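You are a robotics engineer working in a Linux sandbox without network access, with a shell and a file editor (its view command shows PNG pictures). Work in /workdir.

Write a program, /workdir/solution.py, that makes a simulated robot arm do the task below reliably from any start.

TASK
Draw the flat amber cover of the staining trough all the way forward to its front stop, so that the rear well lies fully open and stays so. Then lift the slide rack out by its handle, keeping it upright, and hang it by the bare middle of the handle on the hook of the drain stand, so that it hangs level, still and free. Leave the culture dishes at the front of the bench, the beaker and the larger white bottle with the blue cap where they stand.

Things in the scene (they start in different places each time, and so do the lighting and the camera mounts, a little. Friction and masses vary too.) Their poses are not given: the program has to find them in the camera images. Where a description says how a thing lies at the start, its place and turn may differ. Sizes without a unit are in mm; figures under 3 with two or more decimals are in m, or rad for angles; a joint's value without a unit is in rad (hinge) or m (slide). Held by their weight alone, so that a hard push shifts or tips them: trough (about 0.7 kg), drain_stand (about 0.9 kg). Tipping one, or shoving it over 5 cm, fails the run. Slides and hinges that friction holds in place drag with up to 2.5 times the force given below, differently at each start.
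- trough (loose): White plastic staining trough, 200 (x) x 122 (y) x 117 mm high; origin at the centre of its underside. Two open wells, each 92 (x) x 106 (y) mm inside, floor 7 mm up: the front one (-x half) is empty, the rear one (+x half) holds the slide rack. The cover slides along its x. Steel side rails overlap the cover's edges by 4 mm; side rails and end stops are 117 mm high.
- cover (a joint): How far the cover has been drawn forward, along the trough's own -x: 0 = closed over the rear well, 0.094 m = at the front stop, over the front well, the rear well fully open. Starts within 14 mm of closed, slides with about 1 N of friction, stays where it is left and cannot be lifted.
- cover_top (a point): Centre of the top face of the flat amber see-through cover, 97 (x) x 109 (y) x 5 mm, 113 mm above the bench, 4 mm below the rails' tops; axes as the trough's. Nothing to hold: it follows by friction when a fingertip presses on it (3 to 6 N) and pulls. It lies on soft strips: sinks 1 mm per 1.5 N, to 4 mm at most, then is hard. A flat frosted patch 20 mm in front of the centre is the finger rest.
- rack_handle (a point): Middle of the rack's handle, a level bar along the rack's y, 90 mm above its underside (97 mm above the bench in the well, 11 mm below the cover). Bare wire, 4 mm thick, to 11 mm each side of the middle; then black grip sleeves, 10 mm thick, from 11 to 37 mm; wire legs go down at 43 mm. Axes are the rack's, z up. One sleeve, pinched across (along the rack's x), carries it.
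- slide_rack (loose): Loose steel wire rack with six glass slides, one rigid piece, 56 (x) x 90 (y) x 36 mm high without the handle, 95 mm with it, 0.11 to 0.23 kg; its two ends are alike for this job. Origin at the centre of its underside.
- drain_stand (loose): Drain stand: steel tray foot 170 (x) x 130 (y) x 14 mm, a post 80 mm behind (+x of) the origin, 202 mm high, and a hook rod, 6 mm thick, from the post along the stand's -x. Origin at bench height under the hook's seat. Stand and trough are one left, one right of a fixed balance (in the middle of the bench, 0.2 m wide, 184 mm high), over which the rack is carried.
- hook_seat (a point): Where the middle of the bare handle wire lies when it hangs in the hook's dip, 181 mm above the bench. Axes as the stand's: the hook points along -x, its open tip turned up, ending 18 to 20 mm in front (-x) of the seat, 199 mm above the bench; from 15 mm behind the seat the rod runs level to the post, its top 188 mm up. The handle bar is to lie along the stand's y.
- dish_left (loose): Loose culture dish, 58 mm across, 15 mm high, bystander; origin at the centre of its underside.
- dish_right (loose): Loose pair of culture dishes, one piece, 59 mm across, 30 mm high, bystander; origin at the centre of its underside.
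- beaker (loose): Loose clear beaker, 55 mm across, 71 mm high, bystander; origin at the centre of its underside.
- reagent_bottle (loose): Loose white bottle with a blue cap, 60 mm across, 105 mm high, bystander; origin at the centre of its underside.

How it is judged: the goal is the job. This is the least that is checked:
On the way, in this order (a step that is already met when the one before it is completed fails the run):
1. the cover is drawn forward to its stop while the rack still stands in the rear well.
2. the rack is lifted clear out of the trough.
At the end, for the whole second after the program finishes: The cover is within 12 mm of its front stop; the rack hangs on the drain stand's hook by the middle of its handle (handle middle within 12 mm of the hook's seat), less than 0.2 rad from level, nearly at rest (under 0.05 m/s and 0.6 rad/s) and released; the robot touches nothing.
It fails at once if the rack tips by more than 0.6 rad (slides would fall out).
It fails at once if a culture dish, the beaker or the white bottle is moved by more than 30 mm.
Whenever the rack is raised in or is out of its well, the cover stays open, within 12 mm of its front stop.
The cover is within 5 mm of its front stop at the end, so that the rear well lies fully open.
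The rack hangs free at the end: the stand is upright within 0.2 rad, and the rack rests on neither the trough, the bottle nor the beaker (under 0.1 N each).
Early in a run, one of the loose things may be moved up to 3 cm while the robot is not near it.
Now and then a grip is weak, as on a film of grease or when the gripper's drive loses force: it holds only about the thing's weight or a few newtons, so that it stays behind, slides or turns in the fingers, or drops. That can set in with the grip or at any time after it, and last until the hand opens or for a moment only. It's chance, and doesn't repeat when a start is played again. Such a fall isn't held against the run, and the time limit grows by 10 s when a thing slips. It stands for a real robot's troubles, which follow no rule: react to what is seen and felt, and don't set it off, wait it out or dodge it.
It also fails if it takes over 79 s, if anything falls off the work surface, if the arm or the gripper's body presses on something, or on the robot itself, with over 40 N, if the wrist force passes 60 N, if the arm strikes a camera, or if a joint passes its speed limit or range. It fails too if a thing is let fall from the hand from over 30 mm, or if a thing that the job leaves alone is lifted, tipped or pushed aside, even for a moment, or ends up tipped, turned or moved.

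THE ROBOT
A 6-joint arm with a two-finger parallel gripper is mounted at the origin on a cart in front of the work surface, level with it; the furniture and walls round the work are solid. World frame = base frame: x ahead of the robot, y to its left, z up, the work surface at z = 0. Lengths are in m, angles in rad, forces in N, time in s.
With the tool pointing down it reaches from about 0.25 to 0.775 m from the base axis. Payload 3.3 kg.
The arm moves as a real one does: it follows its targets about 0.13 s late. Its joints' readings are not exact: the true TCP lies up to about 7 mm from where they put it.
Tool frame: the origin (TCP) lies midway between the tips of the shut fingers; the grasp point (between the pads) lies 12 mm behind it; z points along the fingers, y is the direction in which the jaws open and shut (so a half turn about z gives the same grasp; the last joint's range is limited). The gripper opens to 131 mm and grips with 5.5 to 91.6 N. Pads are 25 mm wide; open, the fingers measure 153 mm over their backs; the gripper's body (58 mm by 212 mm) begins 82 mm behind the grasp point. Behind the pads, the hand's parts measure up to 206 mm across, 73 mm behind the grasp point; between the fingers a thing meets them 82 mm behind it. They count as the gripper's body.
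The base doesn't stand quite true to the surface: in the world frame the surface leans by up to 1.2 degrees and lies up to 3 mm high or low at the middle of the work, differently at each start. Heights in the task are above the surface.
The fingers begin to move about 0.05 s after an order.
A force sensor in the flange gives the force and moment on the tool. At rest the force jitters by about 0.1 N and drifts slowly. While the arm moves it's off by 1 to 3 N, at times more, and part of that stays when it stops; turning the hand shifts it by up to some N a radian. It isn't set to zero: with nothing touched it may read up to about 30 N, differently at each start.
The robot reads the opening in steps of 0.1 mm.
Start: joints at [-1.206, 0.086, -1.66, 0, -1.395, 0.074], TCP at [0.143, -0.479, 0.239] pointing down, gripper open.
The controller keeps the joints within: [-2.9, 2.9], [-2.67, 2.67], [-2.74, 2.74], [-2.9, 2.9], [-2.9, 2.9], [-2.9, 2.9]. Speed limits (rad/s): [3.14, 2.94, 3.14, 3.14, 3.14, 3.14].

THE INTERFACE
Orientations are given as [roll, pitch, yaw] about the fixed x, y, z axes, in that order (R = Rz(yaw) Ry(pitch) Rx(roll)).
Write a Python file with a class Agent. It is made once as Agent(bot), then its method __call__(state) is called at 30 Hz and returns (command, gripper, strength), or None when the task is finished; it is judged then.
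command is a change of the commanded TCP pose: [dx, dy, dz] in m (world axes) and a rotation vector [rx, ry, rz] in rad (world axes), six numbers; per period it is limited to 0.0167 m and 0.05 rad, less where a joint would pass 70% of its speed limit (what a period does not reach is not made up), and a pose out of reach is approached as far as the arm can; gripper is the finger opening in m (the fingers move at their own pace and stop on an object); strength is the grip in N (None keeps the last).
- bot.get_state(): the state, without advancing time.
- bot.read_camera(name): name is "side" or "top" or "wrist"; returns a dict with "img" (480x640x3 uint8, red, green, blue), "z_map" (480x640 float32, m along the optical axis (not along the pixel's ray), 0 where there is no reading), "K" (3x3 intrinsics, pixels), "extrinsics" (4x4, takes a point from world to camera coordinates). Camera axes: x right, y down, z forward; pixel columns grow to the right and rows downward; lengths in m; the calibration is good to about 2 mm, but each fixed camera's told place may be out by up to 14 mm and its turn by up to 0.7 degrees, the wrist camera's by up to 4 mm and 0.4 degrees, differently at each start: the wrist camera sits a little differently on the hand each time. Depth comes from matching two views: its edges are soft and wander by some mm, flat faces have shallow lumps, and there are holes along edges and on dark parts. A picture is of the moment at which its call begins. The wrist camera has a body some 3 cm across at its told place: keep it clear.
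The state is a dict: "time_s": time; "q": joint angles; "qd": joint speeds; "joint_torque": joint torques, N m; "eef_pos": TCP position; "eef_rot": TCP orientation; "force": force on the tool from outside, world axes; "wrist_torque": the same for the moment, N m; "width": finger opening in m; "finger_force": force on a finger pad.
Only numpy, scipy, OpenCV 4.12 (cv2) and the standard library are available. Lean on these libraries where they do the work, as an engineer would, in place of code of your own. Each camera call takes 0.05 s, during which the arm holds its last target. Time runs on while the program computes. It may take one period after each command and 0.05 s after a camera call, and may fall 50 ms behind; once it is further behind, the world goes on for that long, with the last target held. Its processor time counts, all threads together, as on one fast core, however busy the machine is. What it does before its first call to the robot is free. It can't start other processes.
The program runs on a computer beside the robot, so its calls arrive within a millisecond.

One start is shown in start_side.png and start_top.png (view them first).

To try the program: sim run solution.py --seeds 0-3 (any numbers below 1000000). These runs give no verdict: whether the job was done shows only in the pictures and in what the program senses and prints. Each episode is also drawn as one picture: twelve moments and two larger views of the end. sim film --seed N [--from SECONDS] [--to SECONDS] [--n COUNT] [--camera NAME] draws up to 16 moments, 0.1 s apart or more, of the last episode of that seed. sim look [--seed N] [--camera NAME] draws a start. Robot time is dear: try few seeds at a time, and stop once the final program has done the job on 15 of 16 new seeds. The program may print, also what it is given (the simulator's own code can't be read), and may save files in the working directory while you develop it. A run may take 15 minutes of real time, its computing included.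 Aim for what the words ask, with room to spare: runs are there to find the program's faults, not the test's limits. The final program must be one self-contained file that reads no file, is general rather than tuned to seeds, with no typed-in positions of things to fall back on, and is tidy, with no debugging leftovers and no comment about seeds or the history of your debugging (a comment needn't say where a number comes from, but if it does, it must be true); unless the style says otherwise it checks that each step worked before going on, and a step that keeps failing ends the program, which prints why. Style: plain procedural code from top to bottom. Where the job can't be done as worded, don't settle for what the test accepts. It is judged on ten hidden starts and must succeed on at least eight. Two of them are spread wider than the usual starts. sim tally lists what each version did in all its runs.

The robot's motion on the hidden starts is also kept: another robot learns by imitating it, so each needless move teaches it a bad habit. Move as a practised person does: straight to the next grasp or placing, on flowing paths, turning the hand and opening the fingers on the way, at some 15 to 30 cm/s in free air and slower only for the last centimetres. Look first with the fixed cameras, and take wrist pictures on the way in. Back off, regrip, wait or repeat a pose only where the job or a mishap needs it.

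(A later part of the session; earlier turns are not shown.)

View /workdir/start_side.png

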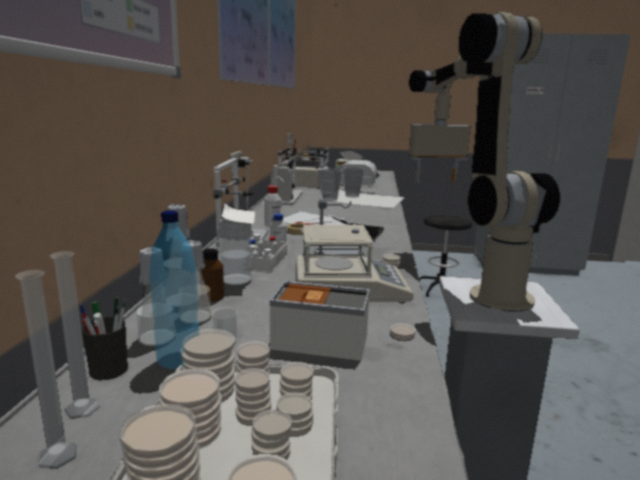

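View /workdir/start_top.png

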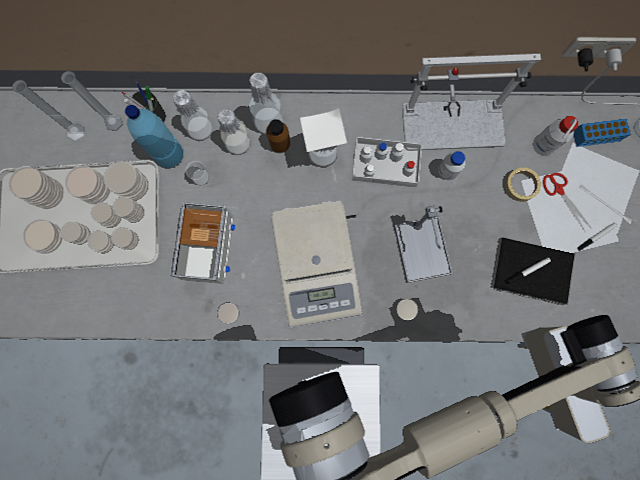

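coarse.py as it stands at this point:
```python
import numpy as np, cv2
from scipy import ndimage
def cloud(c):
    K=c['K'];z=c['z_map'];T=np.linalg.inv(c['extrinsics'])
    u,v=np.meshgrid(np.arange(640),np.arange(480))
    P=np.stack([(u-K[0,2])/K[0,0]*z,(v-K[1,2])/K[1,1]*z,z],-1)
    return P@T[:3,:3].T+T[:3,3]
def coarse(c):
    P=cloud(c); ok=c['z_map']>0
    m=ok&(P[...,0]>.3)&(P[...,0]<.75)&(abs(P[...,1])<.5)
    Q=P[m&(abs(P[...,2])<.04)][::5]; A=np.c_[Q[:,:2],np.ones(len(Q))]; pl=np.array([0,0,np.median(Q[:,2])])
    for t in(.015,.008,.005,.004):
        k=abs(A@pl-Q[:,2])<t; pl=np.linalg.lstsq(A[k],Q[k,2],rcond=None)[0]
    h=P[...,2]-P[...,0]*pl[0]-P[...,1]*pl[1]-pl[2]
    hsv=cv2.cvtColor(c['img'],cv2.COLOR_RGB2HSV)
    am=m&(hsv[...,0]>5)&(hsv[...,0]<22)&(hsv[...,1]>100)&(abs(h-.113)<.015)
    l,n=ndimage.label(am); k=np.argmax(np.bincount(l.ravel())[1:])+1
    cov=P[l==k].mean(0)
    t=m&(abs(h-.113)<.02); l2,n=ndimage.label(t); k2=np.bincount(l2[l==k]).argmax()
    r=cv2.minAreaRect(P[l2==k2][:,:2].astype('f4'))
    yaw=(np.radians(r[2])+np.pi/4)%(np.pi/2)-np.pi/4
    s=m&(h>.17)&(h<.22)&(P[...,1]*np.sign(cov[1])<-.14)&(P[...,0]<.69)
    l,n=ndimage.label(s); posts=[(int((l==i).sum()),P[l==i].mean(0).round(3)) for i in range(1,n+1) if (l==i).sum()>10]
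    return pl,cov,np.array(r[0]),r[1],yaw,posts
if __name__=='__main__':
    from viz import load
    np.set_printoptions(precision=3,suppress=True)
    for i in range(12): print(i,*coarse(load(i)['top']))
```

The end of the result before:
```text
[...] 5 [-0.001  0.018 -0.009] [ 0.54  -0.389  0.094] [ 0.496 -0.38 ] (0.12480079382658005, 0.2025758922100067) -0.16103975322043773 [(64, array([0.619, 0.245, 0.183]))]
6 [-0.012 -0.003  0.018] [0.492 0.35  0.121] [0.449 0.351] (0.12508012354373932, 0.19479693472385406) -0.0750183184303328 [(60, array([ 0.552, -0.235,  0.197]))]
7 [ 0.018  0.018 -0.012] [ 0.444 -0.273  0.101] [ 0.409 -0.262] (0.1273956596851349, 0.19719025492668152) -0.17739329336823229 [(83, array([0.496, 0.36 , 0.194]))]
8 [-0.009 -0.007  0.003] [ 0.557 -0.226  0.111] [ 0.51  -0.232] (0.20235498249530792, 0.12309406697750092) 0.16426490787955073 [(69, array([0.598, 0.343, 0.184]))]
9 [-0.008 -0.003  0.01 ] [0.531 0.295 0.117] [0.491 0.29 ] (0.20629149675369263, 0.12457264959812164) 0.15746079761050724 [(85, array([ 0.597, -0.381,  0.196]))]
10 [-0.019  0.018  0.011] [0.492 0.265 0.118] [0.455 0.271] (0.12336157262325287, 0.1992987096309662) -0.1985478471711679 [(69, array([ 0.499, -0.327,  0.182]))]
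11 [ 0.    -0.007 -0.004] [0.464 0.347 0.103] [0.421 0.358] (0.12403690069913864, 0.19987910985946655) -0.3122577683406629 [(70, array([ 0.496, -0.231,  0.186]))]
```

```bash
cd /workdir; mkdir -p ex; cat coarse.py | sed '/^if __name__/,$d' > explore.py; cat >> explore.py <<'E'
import pickle,os
from scipy.spatial.transform import Rotation as Rot
class Agent:
    def __init__(s,bot):
        s.bot=bot; s.log=[]; s.pics={}; s.g=s.run(); s.w=.131; s.f=20; s.ph=''
    def __call__(s,st):
        s.st=st
        try: c=next(s.g)
        except StopIteration:
            pickle.dump((s.log,s.pics),open(f'/workdir/ex/e{len(os.listdir("/workdir/ex"))}.pkl','wb')); return None
        s.log.append((s.ph,s.p.copy(),st)); return c,s.w,s.f
    def mv(s,p,yaw,T):
        n=int(T*30); u=np.arange(n+1)/n; d=np.diff(u**3*(10-15*u+6*u*u))
        D=np.array(p)-s.p; dy=yaw-s.yaw
        for k in d:
            s.p=s.p+D*k; s.yaw+=dy*k
            yield np.r_[D*k,0,0,dy*k]
    def wait(s,T):
        for i in range(int(T*30)): yield np.zeros(6)
    def pic(s,n):
        s.pics[n]=(s.bot.get_state(),s.bot.read_camera('wrist'))
    def run(s):
        s.p=s.st['eef_pos'].copy(); s.yaw=s.st['eef_rot'][2]
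        top=s.bot.read_camera('top'); s.pics['top']=(s.st,top)
        pl,cov,c,_,yaw,posts=coarse(top)
        ex=np.array([np.cos(yaw),np.sin(yaw),0]); ey=np.array([-ex[1],ex[0],0]); Z=np.array([0,0,1.])
        c=np.r_[c,0]; Y=yaw-np.pi/2; s.w=0
        s.ph='go'
        yield from s.mv(c+.025*ex+.26*Z,Y,3); s.pic('t0')
        yield from s.mv(c+.025*ex+.19*Z,Y,.8); s.pic('t1')
        yield from s.mv(c+.025*ex+.13*Z,Y,.8); yield from s.wait(.4); s.pic('t2')
        f0=s.st['force'].copy(); s.ph='down'
        while s.st['force'][2]-f0[2]<3 and s.p[2]>.095:
            s.p[2]-=.0003; yield np.r_[0,0,-.0003,0,0,0]
        s.ph='hold'; yield from s.wait(.5); s.ph='pull'
        yield from s.mv(s.p-.097*ex,Y,2.2); s.ph='hold2'; yield from s.wait(.5);s.pic('t3'); s.ph='up'
        yield from s.mv(s.p+.03*Z,Y,.6); s.w=.04
        yield from s.mv(c+.048*ex+.024*ey+.16*Z,Y,1); yield from s.wait(.3); s.pic('h0')
        yield from s.mv(c+.048*ex+.024*ey+.125*Z,Y,.6); yield from s.wait(.3); s.pic('h1')
        yield from s.mv(c+.048*ex+.024*ey+.28*Z,Y,1)
        p=posts[0][1]*[1,1,0]
        yield from s.mv(p+[-.14,.024,.29],-np.pi/2,2.5); yield from s.wait(.3); s.pic('s0')
        yield from s.mv(p+[-.14,.024,.22],-np.pi/2,.8); yield from s.wait(.3); s.pic('s1')
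E
sim run explore.py --seeds 0-0; sim run explore.py --seeds 1-1; ls pics
cat > v2.py <<'E'
import pickle,sys,numpy as np,cv2
from coarse import cloud
log,pics=pickle.load(open(sys.argv[1],'rb'))
rows=[]
for n in sys.argv[2:]:
    c=pics[n][1];P=cloud(c)
    h=cv2.applyColorMap(np.clip((P[...,2]+0.02)/0.26*255,0,255).astype('u1'),cv2.COLORMAP_TURBO); h[c['z_map']==0]=0
    rows.append(np.vstack([c['img'][...,::-1],h]))
cv2.imwrite('a.png',np.hstack(rows))
E
python3 v2.py ex/e0.pkl t0 t1 t3; cp a.png b.png; python3 v2.py ex/e0.pkl h0 s0 s1
```

View /workdir/b.png

View /workdir/a.png

```text
seed 0: ran (19.75 s)
  peaks (forces smoothed over 0.04 s; joint_speed as a share of its limit): {'wrist_N': 19.42, 'joint_speed': 0.57}
seed 0 drawn, picture: /workdir/pics/film_13_0.png
1 run
seed 1: ran (20.38 s)
  peaks (forces smoothed over 0.04 s; joint_speed as a share of its limit): {'wrist_N': 23.79, 'joint_speed': 0.37}
seed 1 drawn, picture: /workdir/pics/film_14_1.png
1 run
film_13_0.png
film_14_1.png
```

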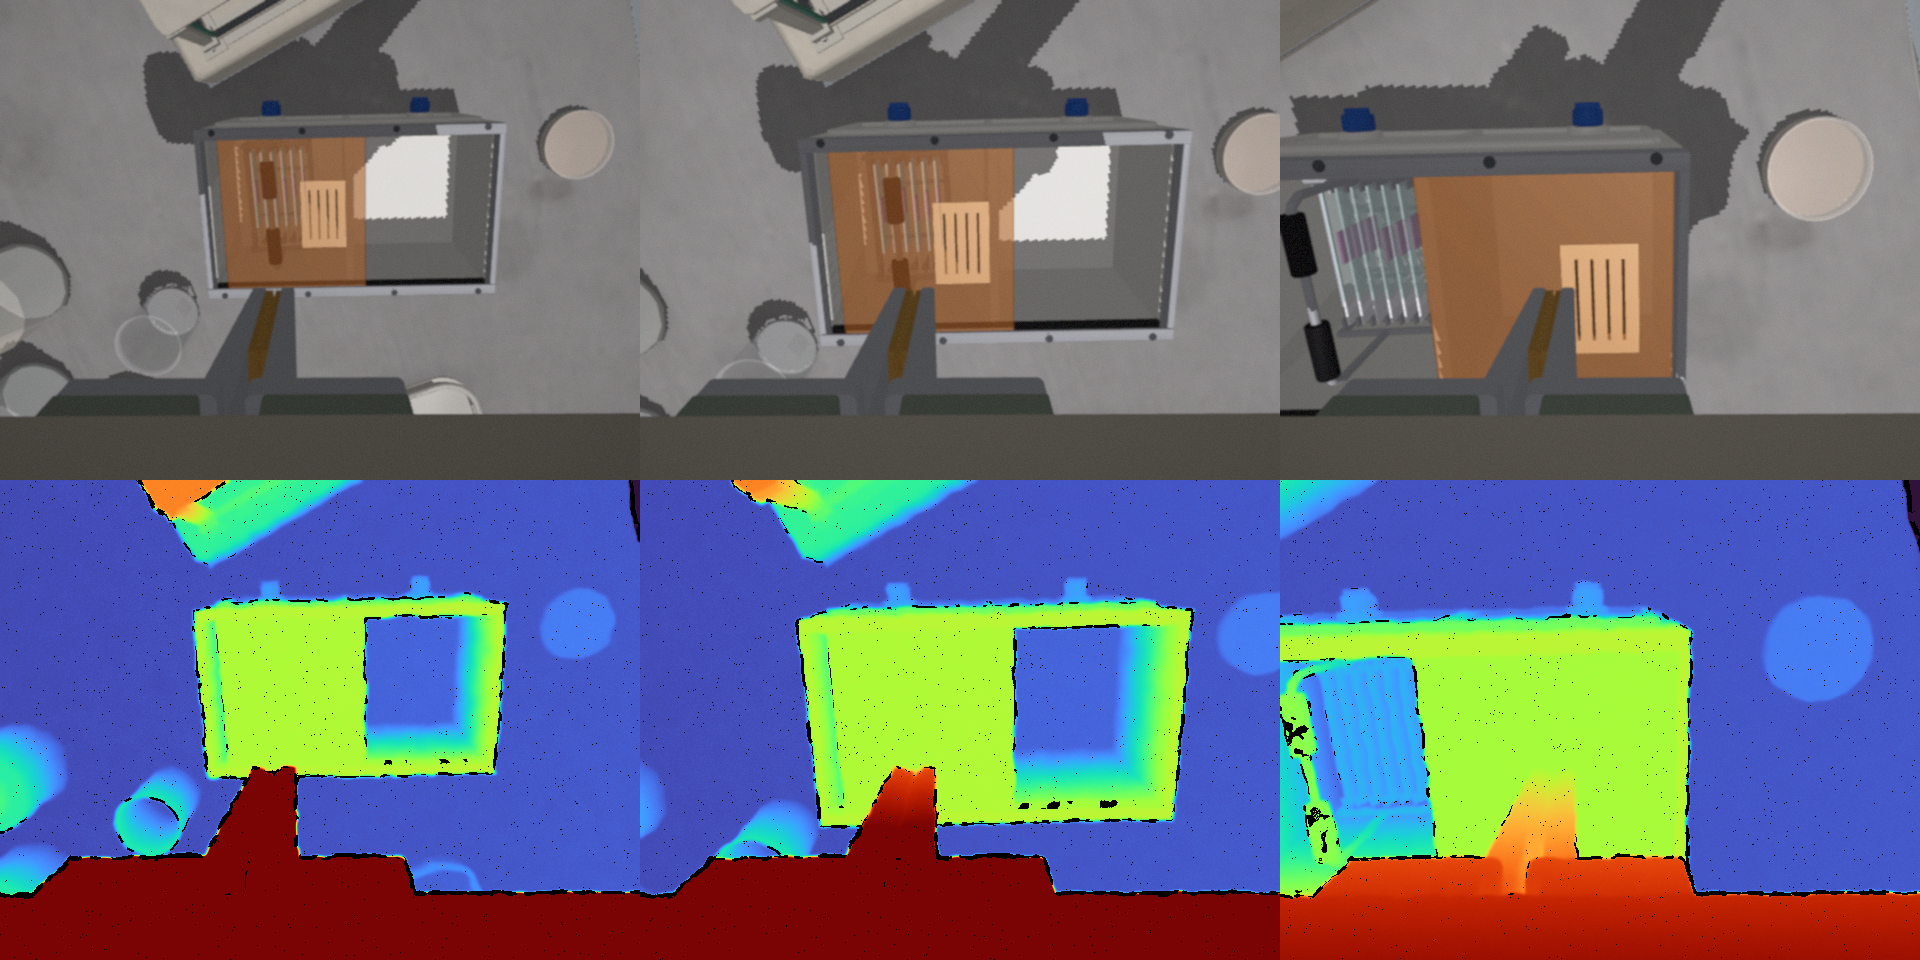

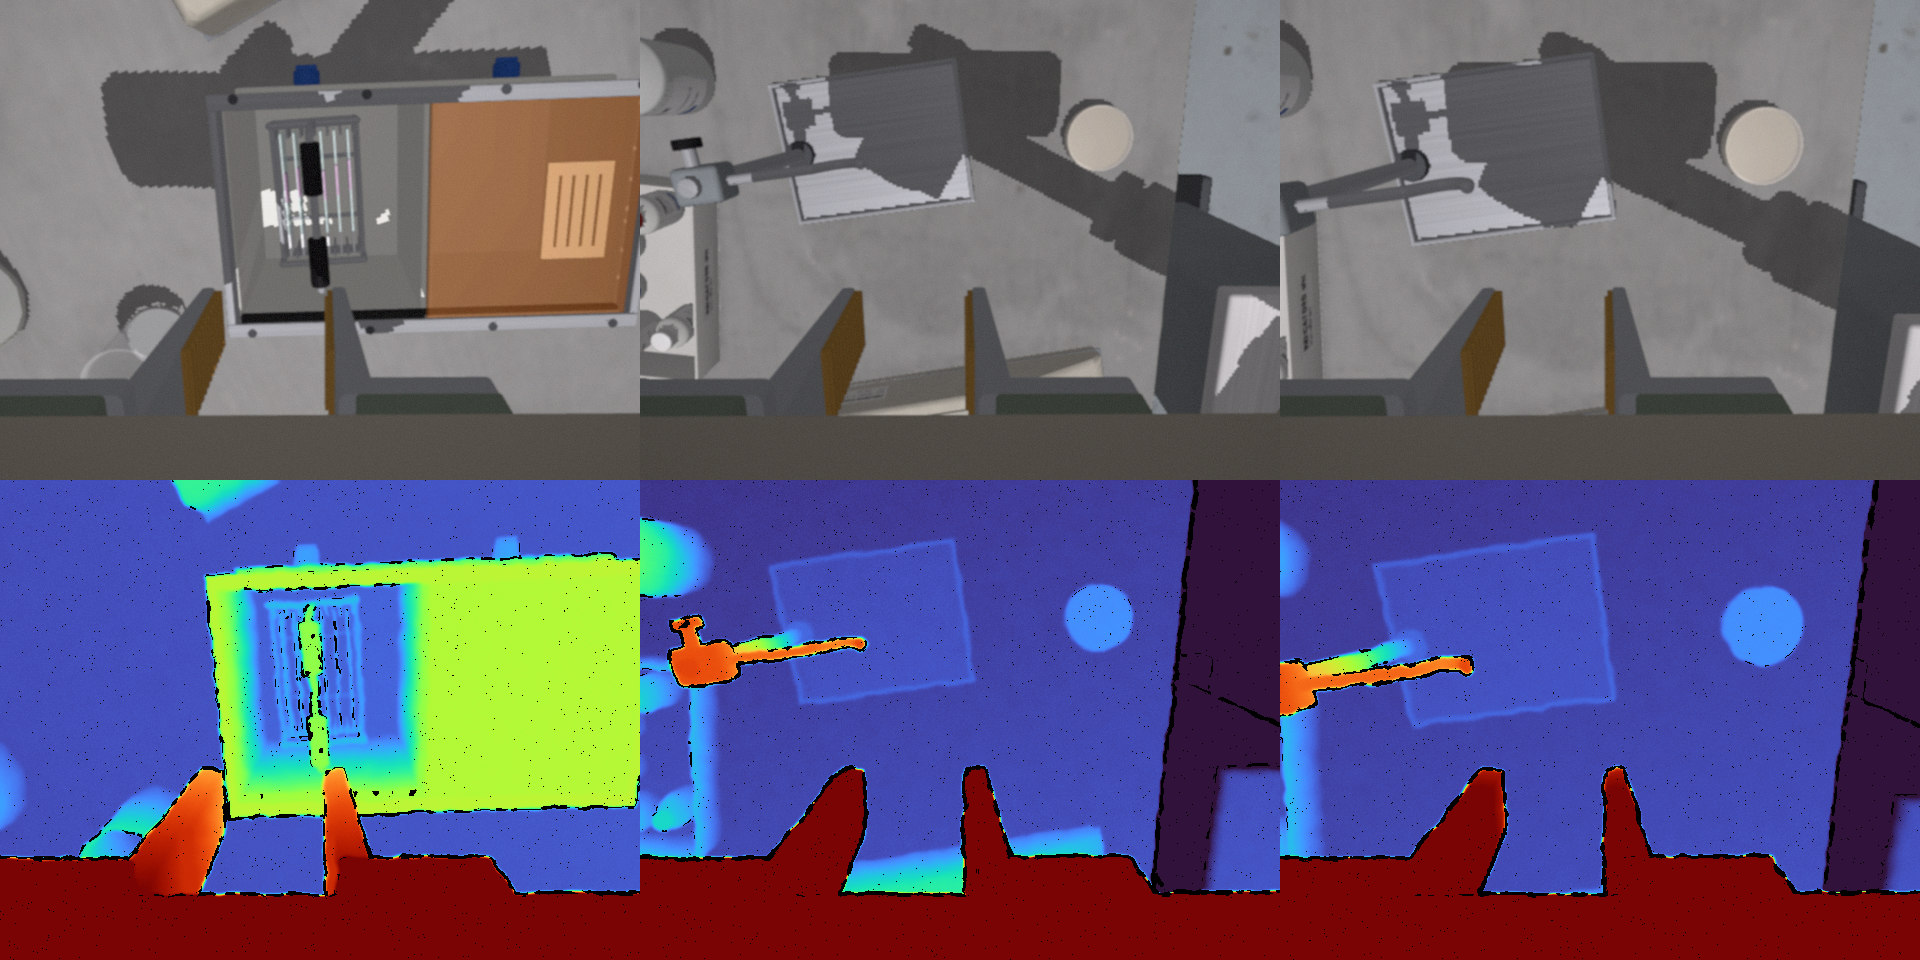

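```bash
cd /workdir; cat > fl.py <<'E'
import pickle,sys,numpy as np
np.set_printoptions(precision=2,suppress=True,linewidth=200)
log,pics=pickle.load(open(sys.argv[1],'rb'))
f0=log[0][2]['force']
for i,(ph,p,s) in enumerate(log):
    if i%(3 if ph not in('go','up') else 10)==0: print(ph,round(s['time_s'],2),p*1e3,(s['eef_pos']-p)*1e3,s['force']-f0,s['wrist_torque'],round(s['width'],4))
E
python3 fl.py ex/e0.pkl;python3 fl.py ex/e1.pkl | grep -v '^up'
```

View /workdir/pics/film_13_0.png

```text
go 0.0 [ 143.32 -478.76  238.08] [-0.   -0.01 -0.  ] [0. 0. 0.] [ 0.21 -0.01  0.06] 0.1311
go 0.38 [ 148.9  -467.76  238.41] [-4.79 -9.49 -0.3 ] [-0.97 -0.7   0.49] [0.14 0.02 0.07] 0.075
go 0.72 [ 175.43 -415.44  239.98] [-14.82 -29.11  -0.64] [-1.33 -1.65 -0.24] [0.15 0.02 0.06] 0.0031
go 1.05 [ 227.23 -313.29  243.05] [-24.93 -52.69  -1.1 ] [ 0.35 -0.76  0.32] [0.15 0.01 0.06] 0.0004
go 1.38 [ 297.78 -174.17  247.22] [-31.66 -67.23  -1.04] [2.68 1.31 0.25] [ 0.18 -0.04  0.07] 0.0004
go 1.72 [374.22 -23.43 251.75] [-36.28 -70.55  -1.84] [ 3.62  1.11 -0.46] [ 0.19 -0.09  0.07] 0.0004
go 2.05 [441.9  110.04 255.75] [-33.4  -61.19  -0.57] [ 6.42 -1.13  0.55] [ 0.19 -0.16  0.06] 0.0004
go 2.38 [488.89 202.7  258.54] [-21.65 -40.07  -0.  ] [ 4.   -2.88 -0.92] [ 0.21 -0.18  0.07] 0.0004
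go 2.72 [510.46 245.24 259.81] [ -9.54 -16.76   0.53] [ 5.79 -0.78 -1.14] [ 0.19 -0.19  0.06] 0.0004
go 3.05 [513.63 251.49 259.95] [-1.96 -3.54  0.64] [ 5.55 -2.97  0.26] [ 0.15 -0.21  0.07] 0.0004
go 3.43 [513.63 251.49 230.44] [ 0.05 -1.99 23.4 ] [ 5.31 -2.56  2.59] [ 0.15 -0.21  0.07] 0.0004
go 3.77 [513.63 251.49 191.12] [-1.8  -2.92 12.03] [ 5.52 -3.26  0.08] [ 0.13 -0.21  0.06] 0.0004
go 4.15 [513.63 251.49 180.87] [-0.6  -2.19  9.18] [ 5.2  -2.77  1.06] [ 0.15 -0.19  0.08] 0.0004
go 4.48 [513.63 251.49 139.13] [-1.22 -2.53 18.45] [ 5.2  -2.09 -0.2 ] [ 0.15 -0.19  0.07] 0.0004
go 4.82 [513.63 251.49 130.  ] [-1.56 -2.72  0.41] [ 5.25 -2.86 -0.31] [ 0.14 -0.19  0.07] 0.0004
down 5.15 [513.63 251.49 129.7 ] [-1.02 -2.41  0.64] [ 5.03 -2.79  0.16] [ 0.14 -0.19  0.08] 0.0004
down 5.3 [513.63 251.49 128.8 ] [-0.95 -2.38  1.52] [ 5.34 -2.77  0.25] [ 0.14 -0.19  0.07] 0.0004
down 5.4 [513.63 251.49 127.9 ] [-0.98 -2.39  1.99] [ 4.98 -2.51 -0.06] [ 0.13 -0.2   0.07] 0.0004
down 5.5 [513.63 251.49 127.  ] [-0.99 -2.4   2.33] [ 4.9  -3.06  0.25] [ 0.14 -0.19  0.08] 0.0004
down 5.6 [513.63 251.49 126.1 ] [-1.02 -2.41  2.22] [ 5.05 -2.92  0.44] [ 0.14 -0.2   0.07] 0.0004
down 5.7 [513.63 251.49 125.2 ] [-1.1  -2.46  1.93] [ 5.16 -2.95  0.47] [ 0.14 -0.2   0.08] 0.0004
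down 5.8 [513.63 251.49 124.3 ] [-1.14 -2.48  1.76] [ 5.47 -2.77  0.36] [ 0.14 -0.19  0.07] 0.0004
down 5.9 [513.63 251.49 123.4 ] [-1.14 -2.48  1.72] [ 5.43 -3.1   0.67] [ 0.14 -0.2   0.07] 0.0004
down 6.0 [513.63 251.49 122.5 ] [-1.14 -2.48  1.71] [ 5.84 -2.55  0.73] [ 0.14 -0.21  0.07] 0.0004
down 6.1 [513.63 251.49 121.6 ] [-1.14 -2.49  1.7 ] [ 5.48 -2.27  0.46] [ 0.15 -0.2   0.07] 0.0004
down 6.2 [513.63 251.49 120.7 ] [-1.14 -2.49  1.7 ] [ 5.44 -2.66  0.52] [ 0.13 -0.21  0.07] 0.0004
down 6.3 [513.63 251.49 119.8 ] [-1.15 -2.49  1.69] [ 5.15 -2.96  0.33] [ 0.14 -0.19  0.07] 0.0004
down 6.4 [513.63 251.49 118.9 ] [-1.15 -2.49  1.69] [ 5.4  -2.74  0.22] [ 0.14 -0.2   0.08] 0.0004
down 6.5 [513.63 251.49 118.  ] [-1.15 -2.49  1.69] [ 5.11 -2.66  0.45] [ 0.13 -0.2   0.07] 0.0004
down 6.6 [513.63 251.49 117.1 ] [-1.15 -2.49  1.69] [ 5.24 -2.89  0.5 ] [ 0.14 -0.2   0.08] 0.0004
down 6.7 [513.63 251.49 116.2 ] [-1.15 -2.49  1.69] [ 5.76 -2.55  0.68] [ 0.14 -0.2   0.07] 0.0004
down 6.8 [513.63 251.49 115.3 ] [-1.15 -2.49  1.69] [ 5.06 -2.62  0.48] [ 0.14 -0.19  0.07] 0.0004
down 6.9 [513.63 251.49 114.4 ] [-1.14 -2.49  1.69] [ 4.92 -2.62  1.05] [ 0.15 -0.19  0.08] 0.0004
down 7.0 [513.63 251.49 113.5 ] [-1.15 -2.49  1.69] [ 5.1  -2.36  0.55] [ 0.15 -0.19  0.08] 0.0004
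down 7.1 [513.63 251.49 112.6 ] [-1.15 -2.49  1.7 ] [ 5.07 -2.34  1.25] [ 0.15 -0.16  0.07] 0.0004
down 7.2 [513.63 251.49 111.7 ] [-1.14 -2.48  1.82] [ 4.55 -2.38  2.23] [ 0.15 -0.05  0.08] 0.0004
hold 7.3 [513.63 251.49 111.1 ] [-1.13 -2.47  1.63] [ 4.27 -2.61  3.21] [0.14 0.06 0.08] 0.0004
hold 7.4 [513.63 251.49 111.1 ] [-1.13 -2.47  0.89] [ 3.98 -2.57  4.53] [0.16 0.12 0.07] 0.0004
hold 7.5 [513.63 251.49 111.1 ] [-1.13 -2.47  0.62] [ 3.91 -2.81  4.67] [0.17 0.16 0.07] 0.0004
hold 7.6 [513.63 251.49 111.1 ] [-1.13 -2.46  0.58] [ 3.76 -2.72  4.74] [0.16 0.19 0.07] 0.0004
hold 7.7 [513.63 251.49 111.1 ] [-1.13 -2.46  0.52] [ 3.78 -2.67  4.83] [0.15 0.2  0.08] 0.0004
pull 7.8 [513.63 251.49 111.1 ] [-1.13 -2.47  0.47] [ 3.99 -2.44  4.86] [0.16 0.2  0.07] 0.0004
pull 7.9 [513.45 251.55 111.1 ] [-0.94 -2.53  0.43] [ 3.81 -2.44  4.86] [0.17 0.19 0.08] 0.0004
pull 8.0 [512.7  251.79 111.1 ] [-0.21 -2.78  0.35] [ 4.17 -2.31  5.09] [0.21 0.11 0.08] 0.0004
pull 8.1 [511.11 252.32 111.1 ] [ 1.33 -3.29  0.03] [ 6.93 -2.73  5.88] [ 0.08 -0.44  0.07] 0.0004
pull 8.2 [508.51 253.17 111.1 ] [ 3.36 -3.97 -0.77] [ 7.58 -3.01 10.54] [ 0.06 -0.68  0.07] 0.0004
pull 8.3 [504.82 254.39 111.1 ] [ 5.61 -4.73 -0.93] [ 7.96 -5.05 15.49] [-0.28 -0.6   0.07] 0.0004
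pull 8.4 [500.05 255.96 111.1 ] [ 7.36 -5.39 -0.95] [ 7.44 -5.44 16.7 ] [-0.34 -0.58  0.07] 0.0004
pull 8.5 [494.29 257.85 111.1 ] [ 8.83 -6.   -0.92] [ 7.68 -5.53 16.12] [-0.46 -0.57  0.07] 0.0004
pull 8.6 [487.7  260.02 111.1 ] [10.18 -6.61 -0.89] [ 7.69 -6.71 15.74] [-0.58 -0.55  0.08] 0.0004
pull 8.7 [480.45 262.4  111.1 ] [11.25 -7.14 -0.87] [ 7.13 -7.47 17.01] [-0.71 -0.51  0.07] 0.0004
pull 8.8 [472.78 264.92 111.1 ] [11.95 -7.59 -0.84] [ 7.54 -7.31 16.67] [-0.87 -0.47  0.07] 0.0004
pull 8.9 [464.94 267.5  111.1 ] [12.27 -7.92 -0.81] [ 6.74 -8.95 17.12] [-1.04 -0.41  0.06] 0.0004
pull 9.0 [457.19 270.05 111.1 ] [12.21 -8.14 -0.78] [ 6.26 -9.89 18.7 ] [-1.22 -0.36  0.06] 0.0004
pull 9.1 [449.78 272.49 111.1 ] [11.75 -8.23 -0.74] [  5.6  -10.12  18.33] [-1.38 -0.31  0.06] 0.0004
pull 9.2 [442.94 274.74 111.1 ] [11.13 -7.86 -0.67] [ 6.68 -9.66 17.6 ] [-1.16 -0.37  0.05] 0.0004
pull 9.3 [436.89 276.73 111.1 ] [10.03 -7.46 -0.64] [ 6.29 -9.32 17.8 ] [-1.18 -0.36  0.05] 0.0004
pull 9.4 [431.78 278.41 111.1 ] [ 8.66 -7.   -0.61] [ 5.51 -9.08 18.93] [-1.18 -0.33  0.05] 0.0004
pull 9.5 [427.72 279.74 111.1 ] [ 7.1  -6.48 -0.58] [ 5.91 -8.91 18.38] [-1.18 -0.33  0.05] 0.0004
pull 9.6 [424.76 280.71 111.1 ] [ 5.85 -5.72 -0.49] [ 9.85 -7.47 17.6 ] [-0.73 -1.07  0.04] 0.0004
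pull 9.7 [422.84 281.34 111.1 ] [ 5.04 -4.47 -0.39] [10.22 -5.28 14.45] [-0.35 -1.19  0.03] 0.0004
pull 9.8 [421.84 281.67 111.1 ] [ 3.62 -3.84 -0.38] [10.21 -4.93 14.71] [-0.31 -1.22  0.06] 0.0004
pull 9.9 [421.51 281.78 111.1 ] [ 2.48 -3.41 -0.37] [10.   -4.73 14.64] [-0.29 -1.22  0.07] 0.0004
hold2 10.0 [421.49 281.79 111.1 ] [ 1.83 -3.17 -0.37] [10.39 -5.05 14.83] [-0.31 -1.23  0.07] 0.0004
hold2 10.1 [421.49 281.79 111.1 ] [ 1.66 -3.1  -0.37] [10.37 -5.25 15.18] [-0.32 -1.25  0.07] 0.0004
hold2 10.2 [421.49 281.79 111.1 ] [ 1.65 -3.1  -0.37] [10.41 -5.28 15.21] [-0.33 -1.26  0.07] 0.0004
hold2 10.3 [421.49 281.79 111.1 ] [ 1.65 -3.1  -0.37] [10.44 -5.3  15.25] [-0.32 -1.26  0.07] 0.0004
hold2 10.4 [421.49 281.79 111.1 ] [ 1.65 -3.1  -0.37] [10.4  -5.18 15.16] [-0.34 -1.26  0.07] 0.0004
up 10.58 [421.49 281.79 111.45] [ 1.65 -3.1  -0.72] [10.47 -5.23 15.13] [-0.33 -1.25  0.07] 0.0004
up 10.92 [421.49 281.79 134.8 ] [ -2.09  -5.21 -18.34] [ 5.99 -3.64 -1.36] [ 0.11 -0.17  0.08] 0.0004
up 11.25 [423.82 281.51 141.46] [-3.03 -2.16 -0.45] [ 5.15 -2.78  0.07] [ 0.14 -0.19  0.08] 0.0055
up 11.58 [474.66 275.36 149.37] [-31.49   3.12  -1.95] [ 3.68 -2.22 -0.42] [ 0.15 -0.12  0.07] 0.0399
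up 11.92 [535.94 267.95 158.91] [-23.43   2.17  -1.67] [ 7.16 -3.14  1.26] [ 0.14 -0.25  0.07] 0.04
up 12.25 [542.98 267.1  160.  ] [-1.75 -1.65  0.51] [ 5.27 -2.27  0.01] [ 0.16 -0.2   0.07] 0.04
up 12.63 [542.98 267.1  155.28] [-1.38 -2.34  5.5 ] [ 4.79 -2.23  0.61] [ 0.15 -0.18  0.08] 0.04
up 12.97 [542.98 267.1  126.24] [-0.78 -2.29 12.33] [ 6.06 -3.12  1.22] [ 0.13 -0.2   0.07] 0.04
up 13.3 [542.98 267.1  125.  ] [-1.21 -2.58  0.14] [ 5.28 -3.12 -0.04] [ 0.13 -0.19  0.08] 0.04
up 13.68 [542.98 267.1  143.89] [ -1.28  -2.61 -18.62] [ 6.07 -2.34 -0.38] [ 0.17 -0.26  0.07] 0.04
up 14.02 [542.98 267.1  230.8 ] [ -1.93  -2.97 -45.02] [ 3.95 -2.84  0.14] [ 0.15 -0.2   0.07] 0.04
up 14.35 [542.98 267.1  279.59] [ -0.37  -2.1  -12.89] [ 5.71 -2.56  1.  ] [ 0.16 -0.2   0.08] 0.04
up 14.68 [541.85 261.63 280.1 ] [-0.19  2.29 -0.93] [ 5.19 -2.32 -0.53] [ 0.17 -0.18  0.06] 0.04
up 15.02 [532.72 217.48 280.93] [ 3.3  22.51  0.16] [ 4.64 -2.69 -1.22] [ 0.23 -0.22  0.08] 0.04
up 15.35 [513.01 122.12 282.72] [ 8.11 44.92 -0.14] [ 5.76 -2.38 -1.37] [ 0.22 -0.19  0.07] 0.04
up 15.68 [486.62  -5.6  285.12] [10.37 56.58  0.06] [ 5.95 -1.88 -0.95] [ 0.21 -0.16  0.08] 0.04
up 16.02 [ 460.59 -131.5   287.49] [10.23 52.12  0.41] [ 2.79 -2.42  0.  ] [ 0.17 -0.12  0.08] 0.04
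up 16.35 [ 441.85 -222.19  289.2 ] [ 4.89 33.48  0.81] [ 3.4  -2.64  0.02] [ 0.14 -0.07  0.06] 0.04
up 16.68 [ 433.77 -261.26  289.93] [-0.28  9.69  0.96] [ 1.58 -0.99  0.21] [ 0.14 -0.08  0.07] 0.04
up 17.02 [ 433. -265.  290.] [-1.33 -1.95  0.47] [ 2.82 -0.91  0.12] [ 0.19 -0.1   0.07] 0.04
up 17.4 [ 433.   -265.    287.52] [-0.99 -2.19  2.84] [ 2.48 -0.76  0.22] [ 0.2  -0.09  0.07] 0.04
up 17.73 [ 433.   -265.    244.26] [-0.5  -2.85 25.19] [ 1.81 -0.31  0.58] [ 0.2  -0.09  0.07] 0.04
up 18.07 [ 433. -265.  220.] [-1.87 -2.14  4.16] [ 2.57  0.12 -0.27] [ 0.21 -0.09  0.07] 0.04
go 0.0 [ 143.31 -478.77  238.08] [-0.01 -0.   -0.  ] [0. 0. 0.] [0.02 0.   0.02] 0.1311
go 0.38 [ 149.03 -476.03  238.41] [-5.15 -2.57 -0.33] [-0.66 -0.27 -0.22] [0.   0.02 0.01] 0.075
go 0.72 [ 176.2  -463.02  239.98] [-14.29  -9.47   1.15] [-0.42 -0.34 -1.07] [0.01 0.03 0.  ] 0.0031
go 1.05 [ 229.24 -437.62  243.04] [-25.77 -13.33  -0.74] [-1.61 -0.59  1.31] [-0.    0.02  0.01] 0.0004
go 1.38 [ 301.49 -403.02  247.22] [-34.83 -14.8   -1.15] [0.81 0.77 0.97] [ 0.01  0.02 -0.  ] 0.0004
go 1.72 [ 379.77 -365.54  251.75] [-36.14 -15.56  -0.6 ] [-1.22 -0.5  -0.47] [0.02 0.   0.01] 0.0004
go 2.05 [ 449.08 -332.34  255.75] [-30.62 -12.84  -0.14] [-0.34  0.4   0.31] [ 0.02 -0.01  0.01] 0.0004
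go 2.38 [ 497.2  -309.3   258.54] [-19.45  -8.26   0.34] [0.34 0.76 0.69] [ 0.03 -0.02  0.01] 0.0004
go 2.72 [ 519.29 -298.72  259.81] [-7.26 -3.6  -0.13] [ 0.22 -0.36  0.31] [ 0.04 -0.02  0.01] 0.0004
go 3.05 [ 522.54 -297.17  259.95] [-0.51 -0.47  0.46] [-0.28 -0.19 -0.07] [0.01 0.01 0.01] 0.0004
go 3.43 [ 522.54 -297.17  230.44] [ 1.18 -0.87 23.33] [ 0.64 -0.13  2.24] [-0.01 -0.02  0.01] 0.0004
go 3.77 [ 522.54 -297.17  191.12] [-0.64  0.12 12.  ] [ 0.31  0.88 -1.1 ] [ 0.01 -0.    0.01] 0.0004
go 4.15 [ 522.54 -297.17  180.87] [ 0.61 -0.46  9.23] [0.07 0.13 1.1 ] [-0.    0.01  0.01] 0.0004
go 4.48 [ 522.54 -297.17  139.13] [-0.01 -0.15 18.53] [-0.01  0.45  0.7 ] [0.   0.01 0.01] 0.0004
go 4.82 [ 522.54 -297.17  130.  ] [-0.35  0.03  0.46] [ 0.11  0.47 -0.11] [ 0.   -0.    0.01] 0.0004
down 5.15 [ 522.54 -297.17  129.7 ] [ 0.2  -0.25  0.71] [0.02 0.12 0.69] [-0.    0.01  0.02] 0.0004
down 5.3 [ 522.54 -297.17  128.8 ] [ 0.26 -0.28  1.58] [ 0.03 -0.04  0.71] [-0.    0.01  0.01] 0.0004
down 5.4 [ 522.54 -297.17  127.9 ] [ 0.24 -0.26  2.05] [-0.09 -0.11  0.51] [0.   0.01 0.01] 0.0004
down 5.5 [ 522.54 -297.17  127.  ] [ 0.22 -0.26  2.41] [-0.06 -0.2   0.76] [-0.    0.    0.02] 0.0004
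down 5.6 [ 522.54 -297.17  126.1 ] [ 0.21 -0.25  2.34] [-0.23  0.39  0.38] [-0.    0.02  0.01] 0.0004
down 5.7 [ 522.54 -297.17  125.2 ] [ 0.13 -0.21  2.03] [-0.3   0.01  0.25] [0.01 0.01 0.02] 0.0004
down 5.8 [ 522.54 -297.17  124.3 ] [ 0.08 -0.19  1.85] [-0.    0.    0.46] [0.01 0.01 0.02] 0.0004
down 5.9 [ 522.54 -297.17  123.4 ] [ 0.07 -0.19  1.79] [-0.34  0.23  0.41] [0.01 0.01 0.01] 0.0004
down 6.0 [ 522.54 -297.17  122.5 ] [ 0.08 -0.19  1.78] [-0.83 -0.29  0.66] [0.   0.01 0.  ] 0.0004
down 6.1 [ 522.54 -297.17  121.6 ] [ 0.08 -0.19  1.78] [-0.24  0.3   0.67] [-0.    0.01  0.01] 0.0004
down 6.2 [ 522.54 -297.17  120.7 ] [ 0.07 -0.18  1.77] [-0.44  0.47  0.51] [0. 0. 0.] 0.0004
down 6.3 [ 522.54 -297.17  119.8 ] [ 0.07 -0.19  1.76] [-0.24  0.18  0.11] [0.   0.   0.01] 0.0004
down 6.4 [ 522.54 -297.17  118.9 ] [ 0.07 -0.19  1.76] [-0.42  0.43  0.58] [0.01 0.01 0.  ] 0.0004
down 6.5 [ 522.54 -297.17  118.  ] [ 0.07 -0.18  1.76] [-0.01 -0.06  0.18] [0.   0.01 0.01] 0.0004
down 6.6 [ 522.54 -297.17  117.1 ] [ 0.07 -0.19  1.76] [0.12 0.37 0.11] [0.01 0.01 0.02] 0.0004
down 6.7 [ 522.54 -297.17  116.2 ] [ 0.07 -0.18  1.76] [-0.36 -0.28  0.6 ] [-0.    0.    0.02] 0.0004
down 6.8 [ 522.54 -297.17  115.3 ] [ 0.07 -0.18  1.76] [-0.11  0.41 -0.12] [-0.    0.01  0.01] 0.0004
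down 6.9 [ 522.54 -297.17  114.4 ] [ 0.07 -0.18  1.76] [0.08 0.26 0.17] [-0.    0.    0.02] 0.0004
down 7.0 [ 522.54 -297.17  113.5 ] [ 0.07 -0.18  1.76] [0.24 0.26 0.47] [0.01 0.   0.02] 0.0004
down 7.1 [ 522.54 -297.17  112.6 ] [ 0.07 -0.18  1.76] [0.06 0.15 0.44] [-0.    0.    0.02] 0.0004
down 7.2 [ 522.54 -297.17  111.7 ] [ 0.07 -0.19  1.76] [-0.22  0.07  0.24] [0.01 0.01 0.02] 0.0004
down 7.3 [ 522.54 -297.17  110.8 ] [ 0.07 -0.18  1.76] [-0.16 -0.33  0.09] [-0.    0.    0.01] 0.0004
down 7.4 [ 522.54 -297.17  109.9 ] [ 0.07 -0.18  1.76] [-0.01 -0.26  0.49] [ 0.01 -0.    0.01] 0.0004
down 7.5 [ 522.54 -297.17  109.  ] [ 0.07 -0.18  1.76] [-0.26  0.04  0.79] [0.   0.01 0.01] 0.0004
down 7.6 [ 522.54 -297.17  108.1 ] [ 0.07 -0.18  1.76] [-0.13  0.19  0.44] [0.01 0.02 0.02] 0.0004
down 7.7 [ 522.54 -297.17  107.2 ] [ 0.07 -0.18  1.76] [ 0.03 -0.15  0.87] [0.01 0.02 0.01] 0.0004
down 7.8 [ 522.54 -297.17  106.3 ] [ 0.06 -0.18  1.86] [-0.56  0.15  2.58] [0.04 0.11 0.02] 0.0004
down 7.9 [ 522.54 -297.17  105.4 ] [ 0.04 -0.21  1.99] [-0.59  0.9   3.16] [0.2  0.16 0.01] 0.0004
hold 8.0 [ 522.54 -297.17  105.4 ] [ 0.03 -0.21  1.18] [-0.81  1.19  4.52] [0.25 0.23 0.02] 0.0004
hold 8.1 [ 522.54 -297.17  105.4 ] [ 0.02 -0.21  0.74] [-1.04  1.13  5.05] [0.26 0.28 0.01] 0.0004
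hold 8.2 [ 522.54 -297.17  105.4 ] [ 0.02 -0.21  0.67] [-1.02  1.42  5.  ] [0.29 0.33 0.01] 0.0004
hold 8.3 [ 522.54 -297.17  105.4 ] [ 0.03 -0.21  0.62] [-1.29  1.32  5.3 ] [0.3  0.34 0.01] 0.0004
hold 8.4 [ 522.54 -297.17  105.4 ] [ 0.03 -0.21  0.55] [-1.13  1.29  5.36] [0.3  0.36 0.01] 0.0004
pull 8.5 [ 522.45 -297.19  105.4 ] [ 0.11 -0.19  0.51] [-1.1   1.37  5.38] [0.3  0.36 0.01] 0.0004
pull 8.6 [ 521.93 -297.35  105.4 ] [ 0.63 -0.03  0.46] [-1.35  1.48  5.31] [0.29 0.34 0.01] 0.0004
pull 8.7 [ 520.63 -297.72  105.4 ] [1.9  0.36 0.22] [-0.33  0.78  5.73] [0.18 0.12 0.01] 0.0004
pull 8.8 [ 518.35 -298.39  105.4 ] [ 4.1   1.05 -0.44] [ 2.27 -0.44  6.51] [-0.1  -0.45  0.02] 0.0004
pull 8.9 [ 514.99 -299.37  105.4 ] [ 7.01  1.95 -0.96] [ 2.73 -0.88 16.01] [-0.22 -0.56  0.  ] 0.0004
pull 9.0 [ 510.53 -300.67  105.4 ] [ 9.62  2.78 -0.86] [ 3.45 -1.65 14.03] [-0.38 -0.65  0.  ] 0.0004
pull 9.1 [ 505.03 -302.27  105.4 ] [11.31  3.35 -0.81] [ 3.49 -1.62 14.61] [-0.3  -0.63  0.  ] 0.0004
pull 9.2 [ 498.63 -304.13  105.4 ] [12.72  3.86 -0.74] [ 3.9  -0.03 16.06] [-0.12 -0.59 -0.  ] 0.0004
pull 9.3 [ 491.5  -306.21  105.4 ] [13.87  4.31 -0.66] [ 3.56  1.49 16.3 ] [ 0.12 -0.54 -0.  ] 0.0004
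pull 9.4 [ 483.87 -308.43  105.4 ] [14.7   4.69 -0.57] [ 2.42  2.14 16.38] [ 0.35 -0.48 -0.01] 0.0004
pull 9.5 [ 475.97 -310.73  105.4 ] [15.16  4.97 -0.47] [ 2.44  2.99 17.7 ] [ 0.6  -0.41 -0.01] 0.0004
pull 9.6 [ 468.08 -313.03  105.4 ] [15.21  5.14 -0.36] [ 1.87  4.94 19.79] [ 0.87 -0.33 -0.01] 0.0004
pull 9.7 [ 460.44 -315.26  105.4 ] [14.86  5.2  -0.25] [ 2.39  5.27 21.07] [ 1.13 -0.27 -0.01] 0.0004
pull 9.8 [ 453.31 -317.33  105.4 ] [14.12  5.15 -0.15] [ 1.34  5.81 22.94] [ 1.39 -0.19 -0.02] 0.0004
pull 9.9 [ 446.91 -319.2   105.4 ] [13.24  4.78 -0.01] [ 1.35  5.68 21.47] [ 1.25 -0.22 -0.01] 0.0004
pull 10.0 [ 441.41 -320.8   105.4 ] [11.98  4.32  0.08] [ 2.03  6.4  22.15] [ 1.28 -0.2   0.02] 0.0004
pull 10.1 [ 436.95 -322.1   105.4 ] [10.48  3.83  0.18] [ 2.33  6.15 22.88] [ 1.29 -0.18  0.03] 0.0004
pull 10.2 [ 433.59 -323.08  105.4 ] [9.81 2.77 0.38] [ 6.53  4.05 20.31] [ 0.77 -1.19  0.09] 0.0004
pull 10.3 [ 431.31 -323.74  105.4 ] [8.59 1.84 0.44] [ 6.53  1.33 19.64] [ 0.38 -1.13  0.11] 0.0004
pull 10.4 [ 430.01 -324.12  105.4 ] [7.06 1.27 0.5 ] [ 5.95  1.87 19.51] [ 0.37 -1.14  0.11] 0.0004
pull 10.5 [ 429.49 -324.27  105.4 ] [5.79 0.85 0.52] [ 6.16  1.99 19.87] [ 0.36 -1.15  0.11] 0.0004
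pull 10.6 [ 429.41 -324.3   105.4 ] [4.96 0.58 0.54] [ 6.33  2.03 19.77] [ 0.37 -1.16  0.1 ] 0.0004
hold2 10.7 [ 429.41 -324.3   105.4 ] [4.67 0.48 0.54] [ 6.07  2.11 20.05] [ 0.39 -1.18  0.1 ] 0.0004
hold2 10.8 [ 429.41 -324.3   105.4 ] [4.64 0.47 0.53] [ 6.03  2.18 20.  ] [ 0.4  -1.19  0.11] 0.0004
hold2 10.9 [ 429.41 -324.3   105.4 ] [4.64 0.47 0.53] [ 6.21  2.18 20.1 ] [ 0.4  -1.19  0.11] 0.0004
hold2 11.0 [ 429.41 -324.3   105.4 ] [4.64 0.47 0.53] [ 6.14  2.05 19.95] [ 0.41 -1.19  0.11] 0.0004
hold2 11.1 [ 429.41 -324.3   105.4 ] [4.64 0.47 0.53] [ 6.19  2.16 20.12] [ 0.4  -1.18  0.09] 0.0004
```

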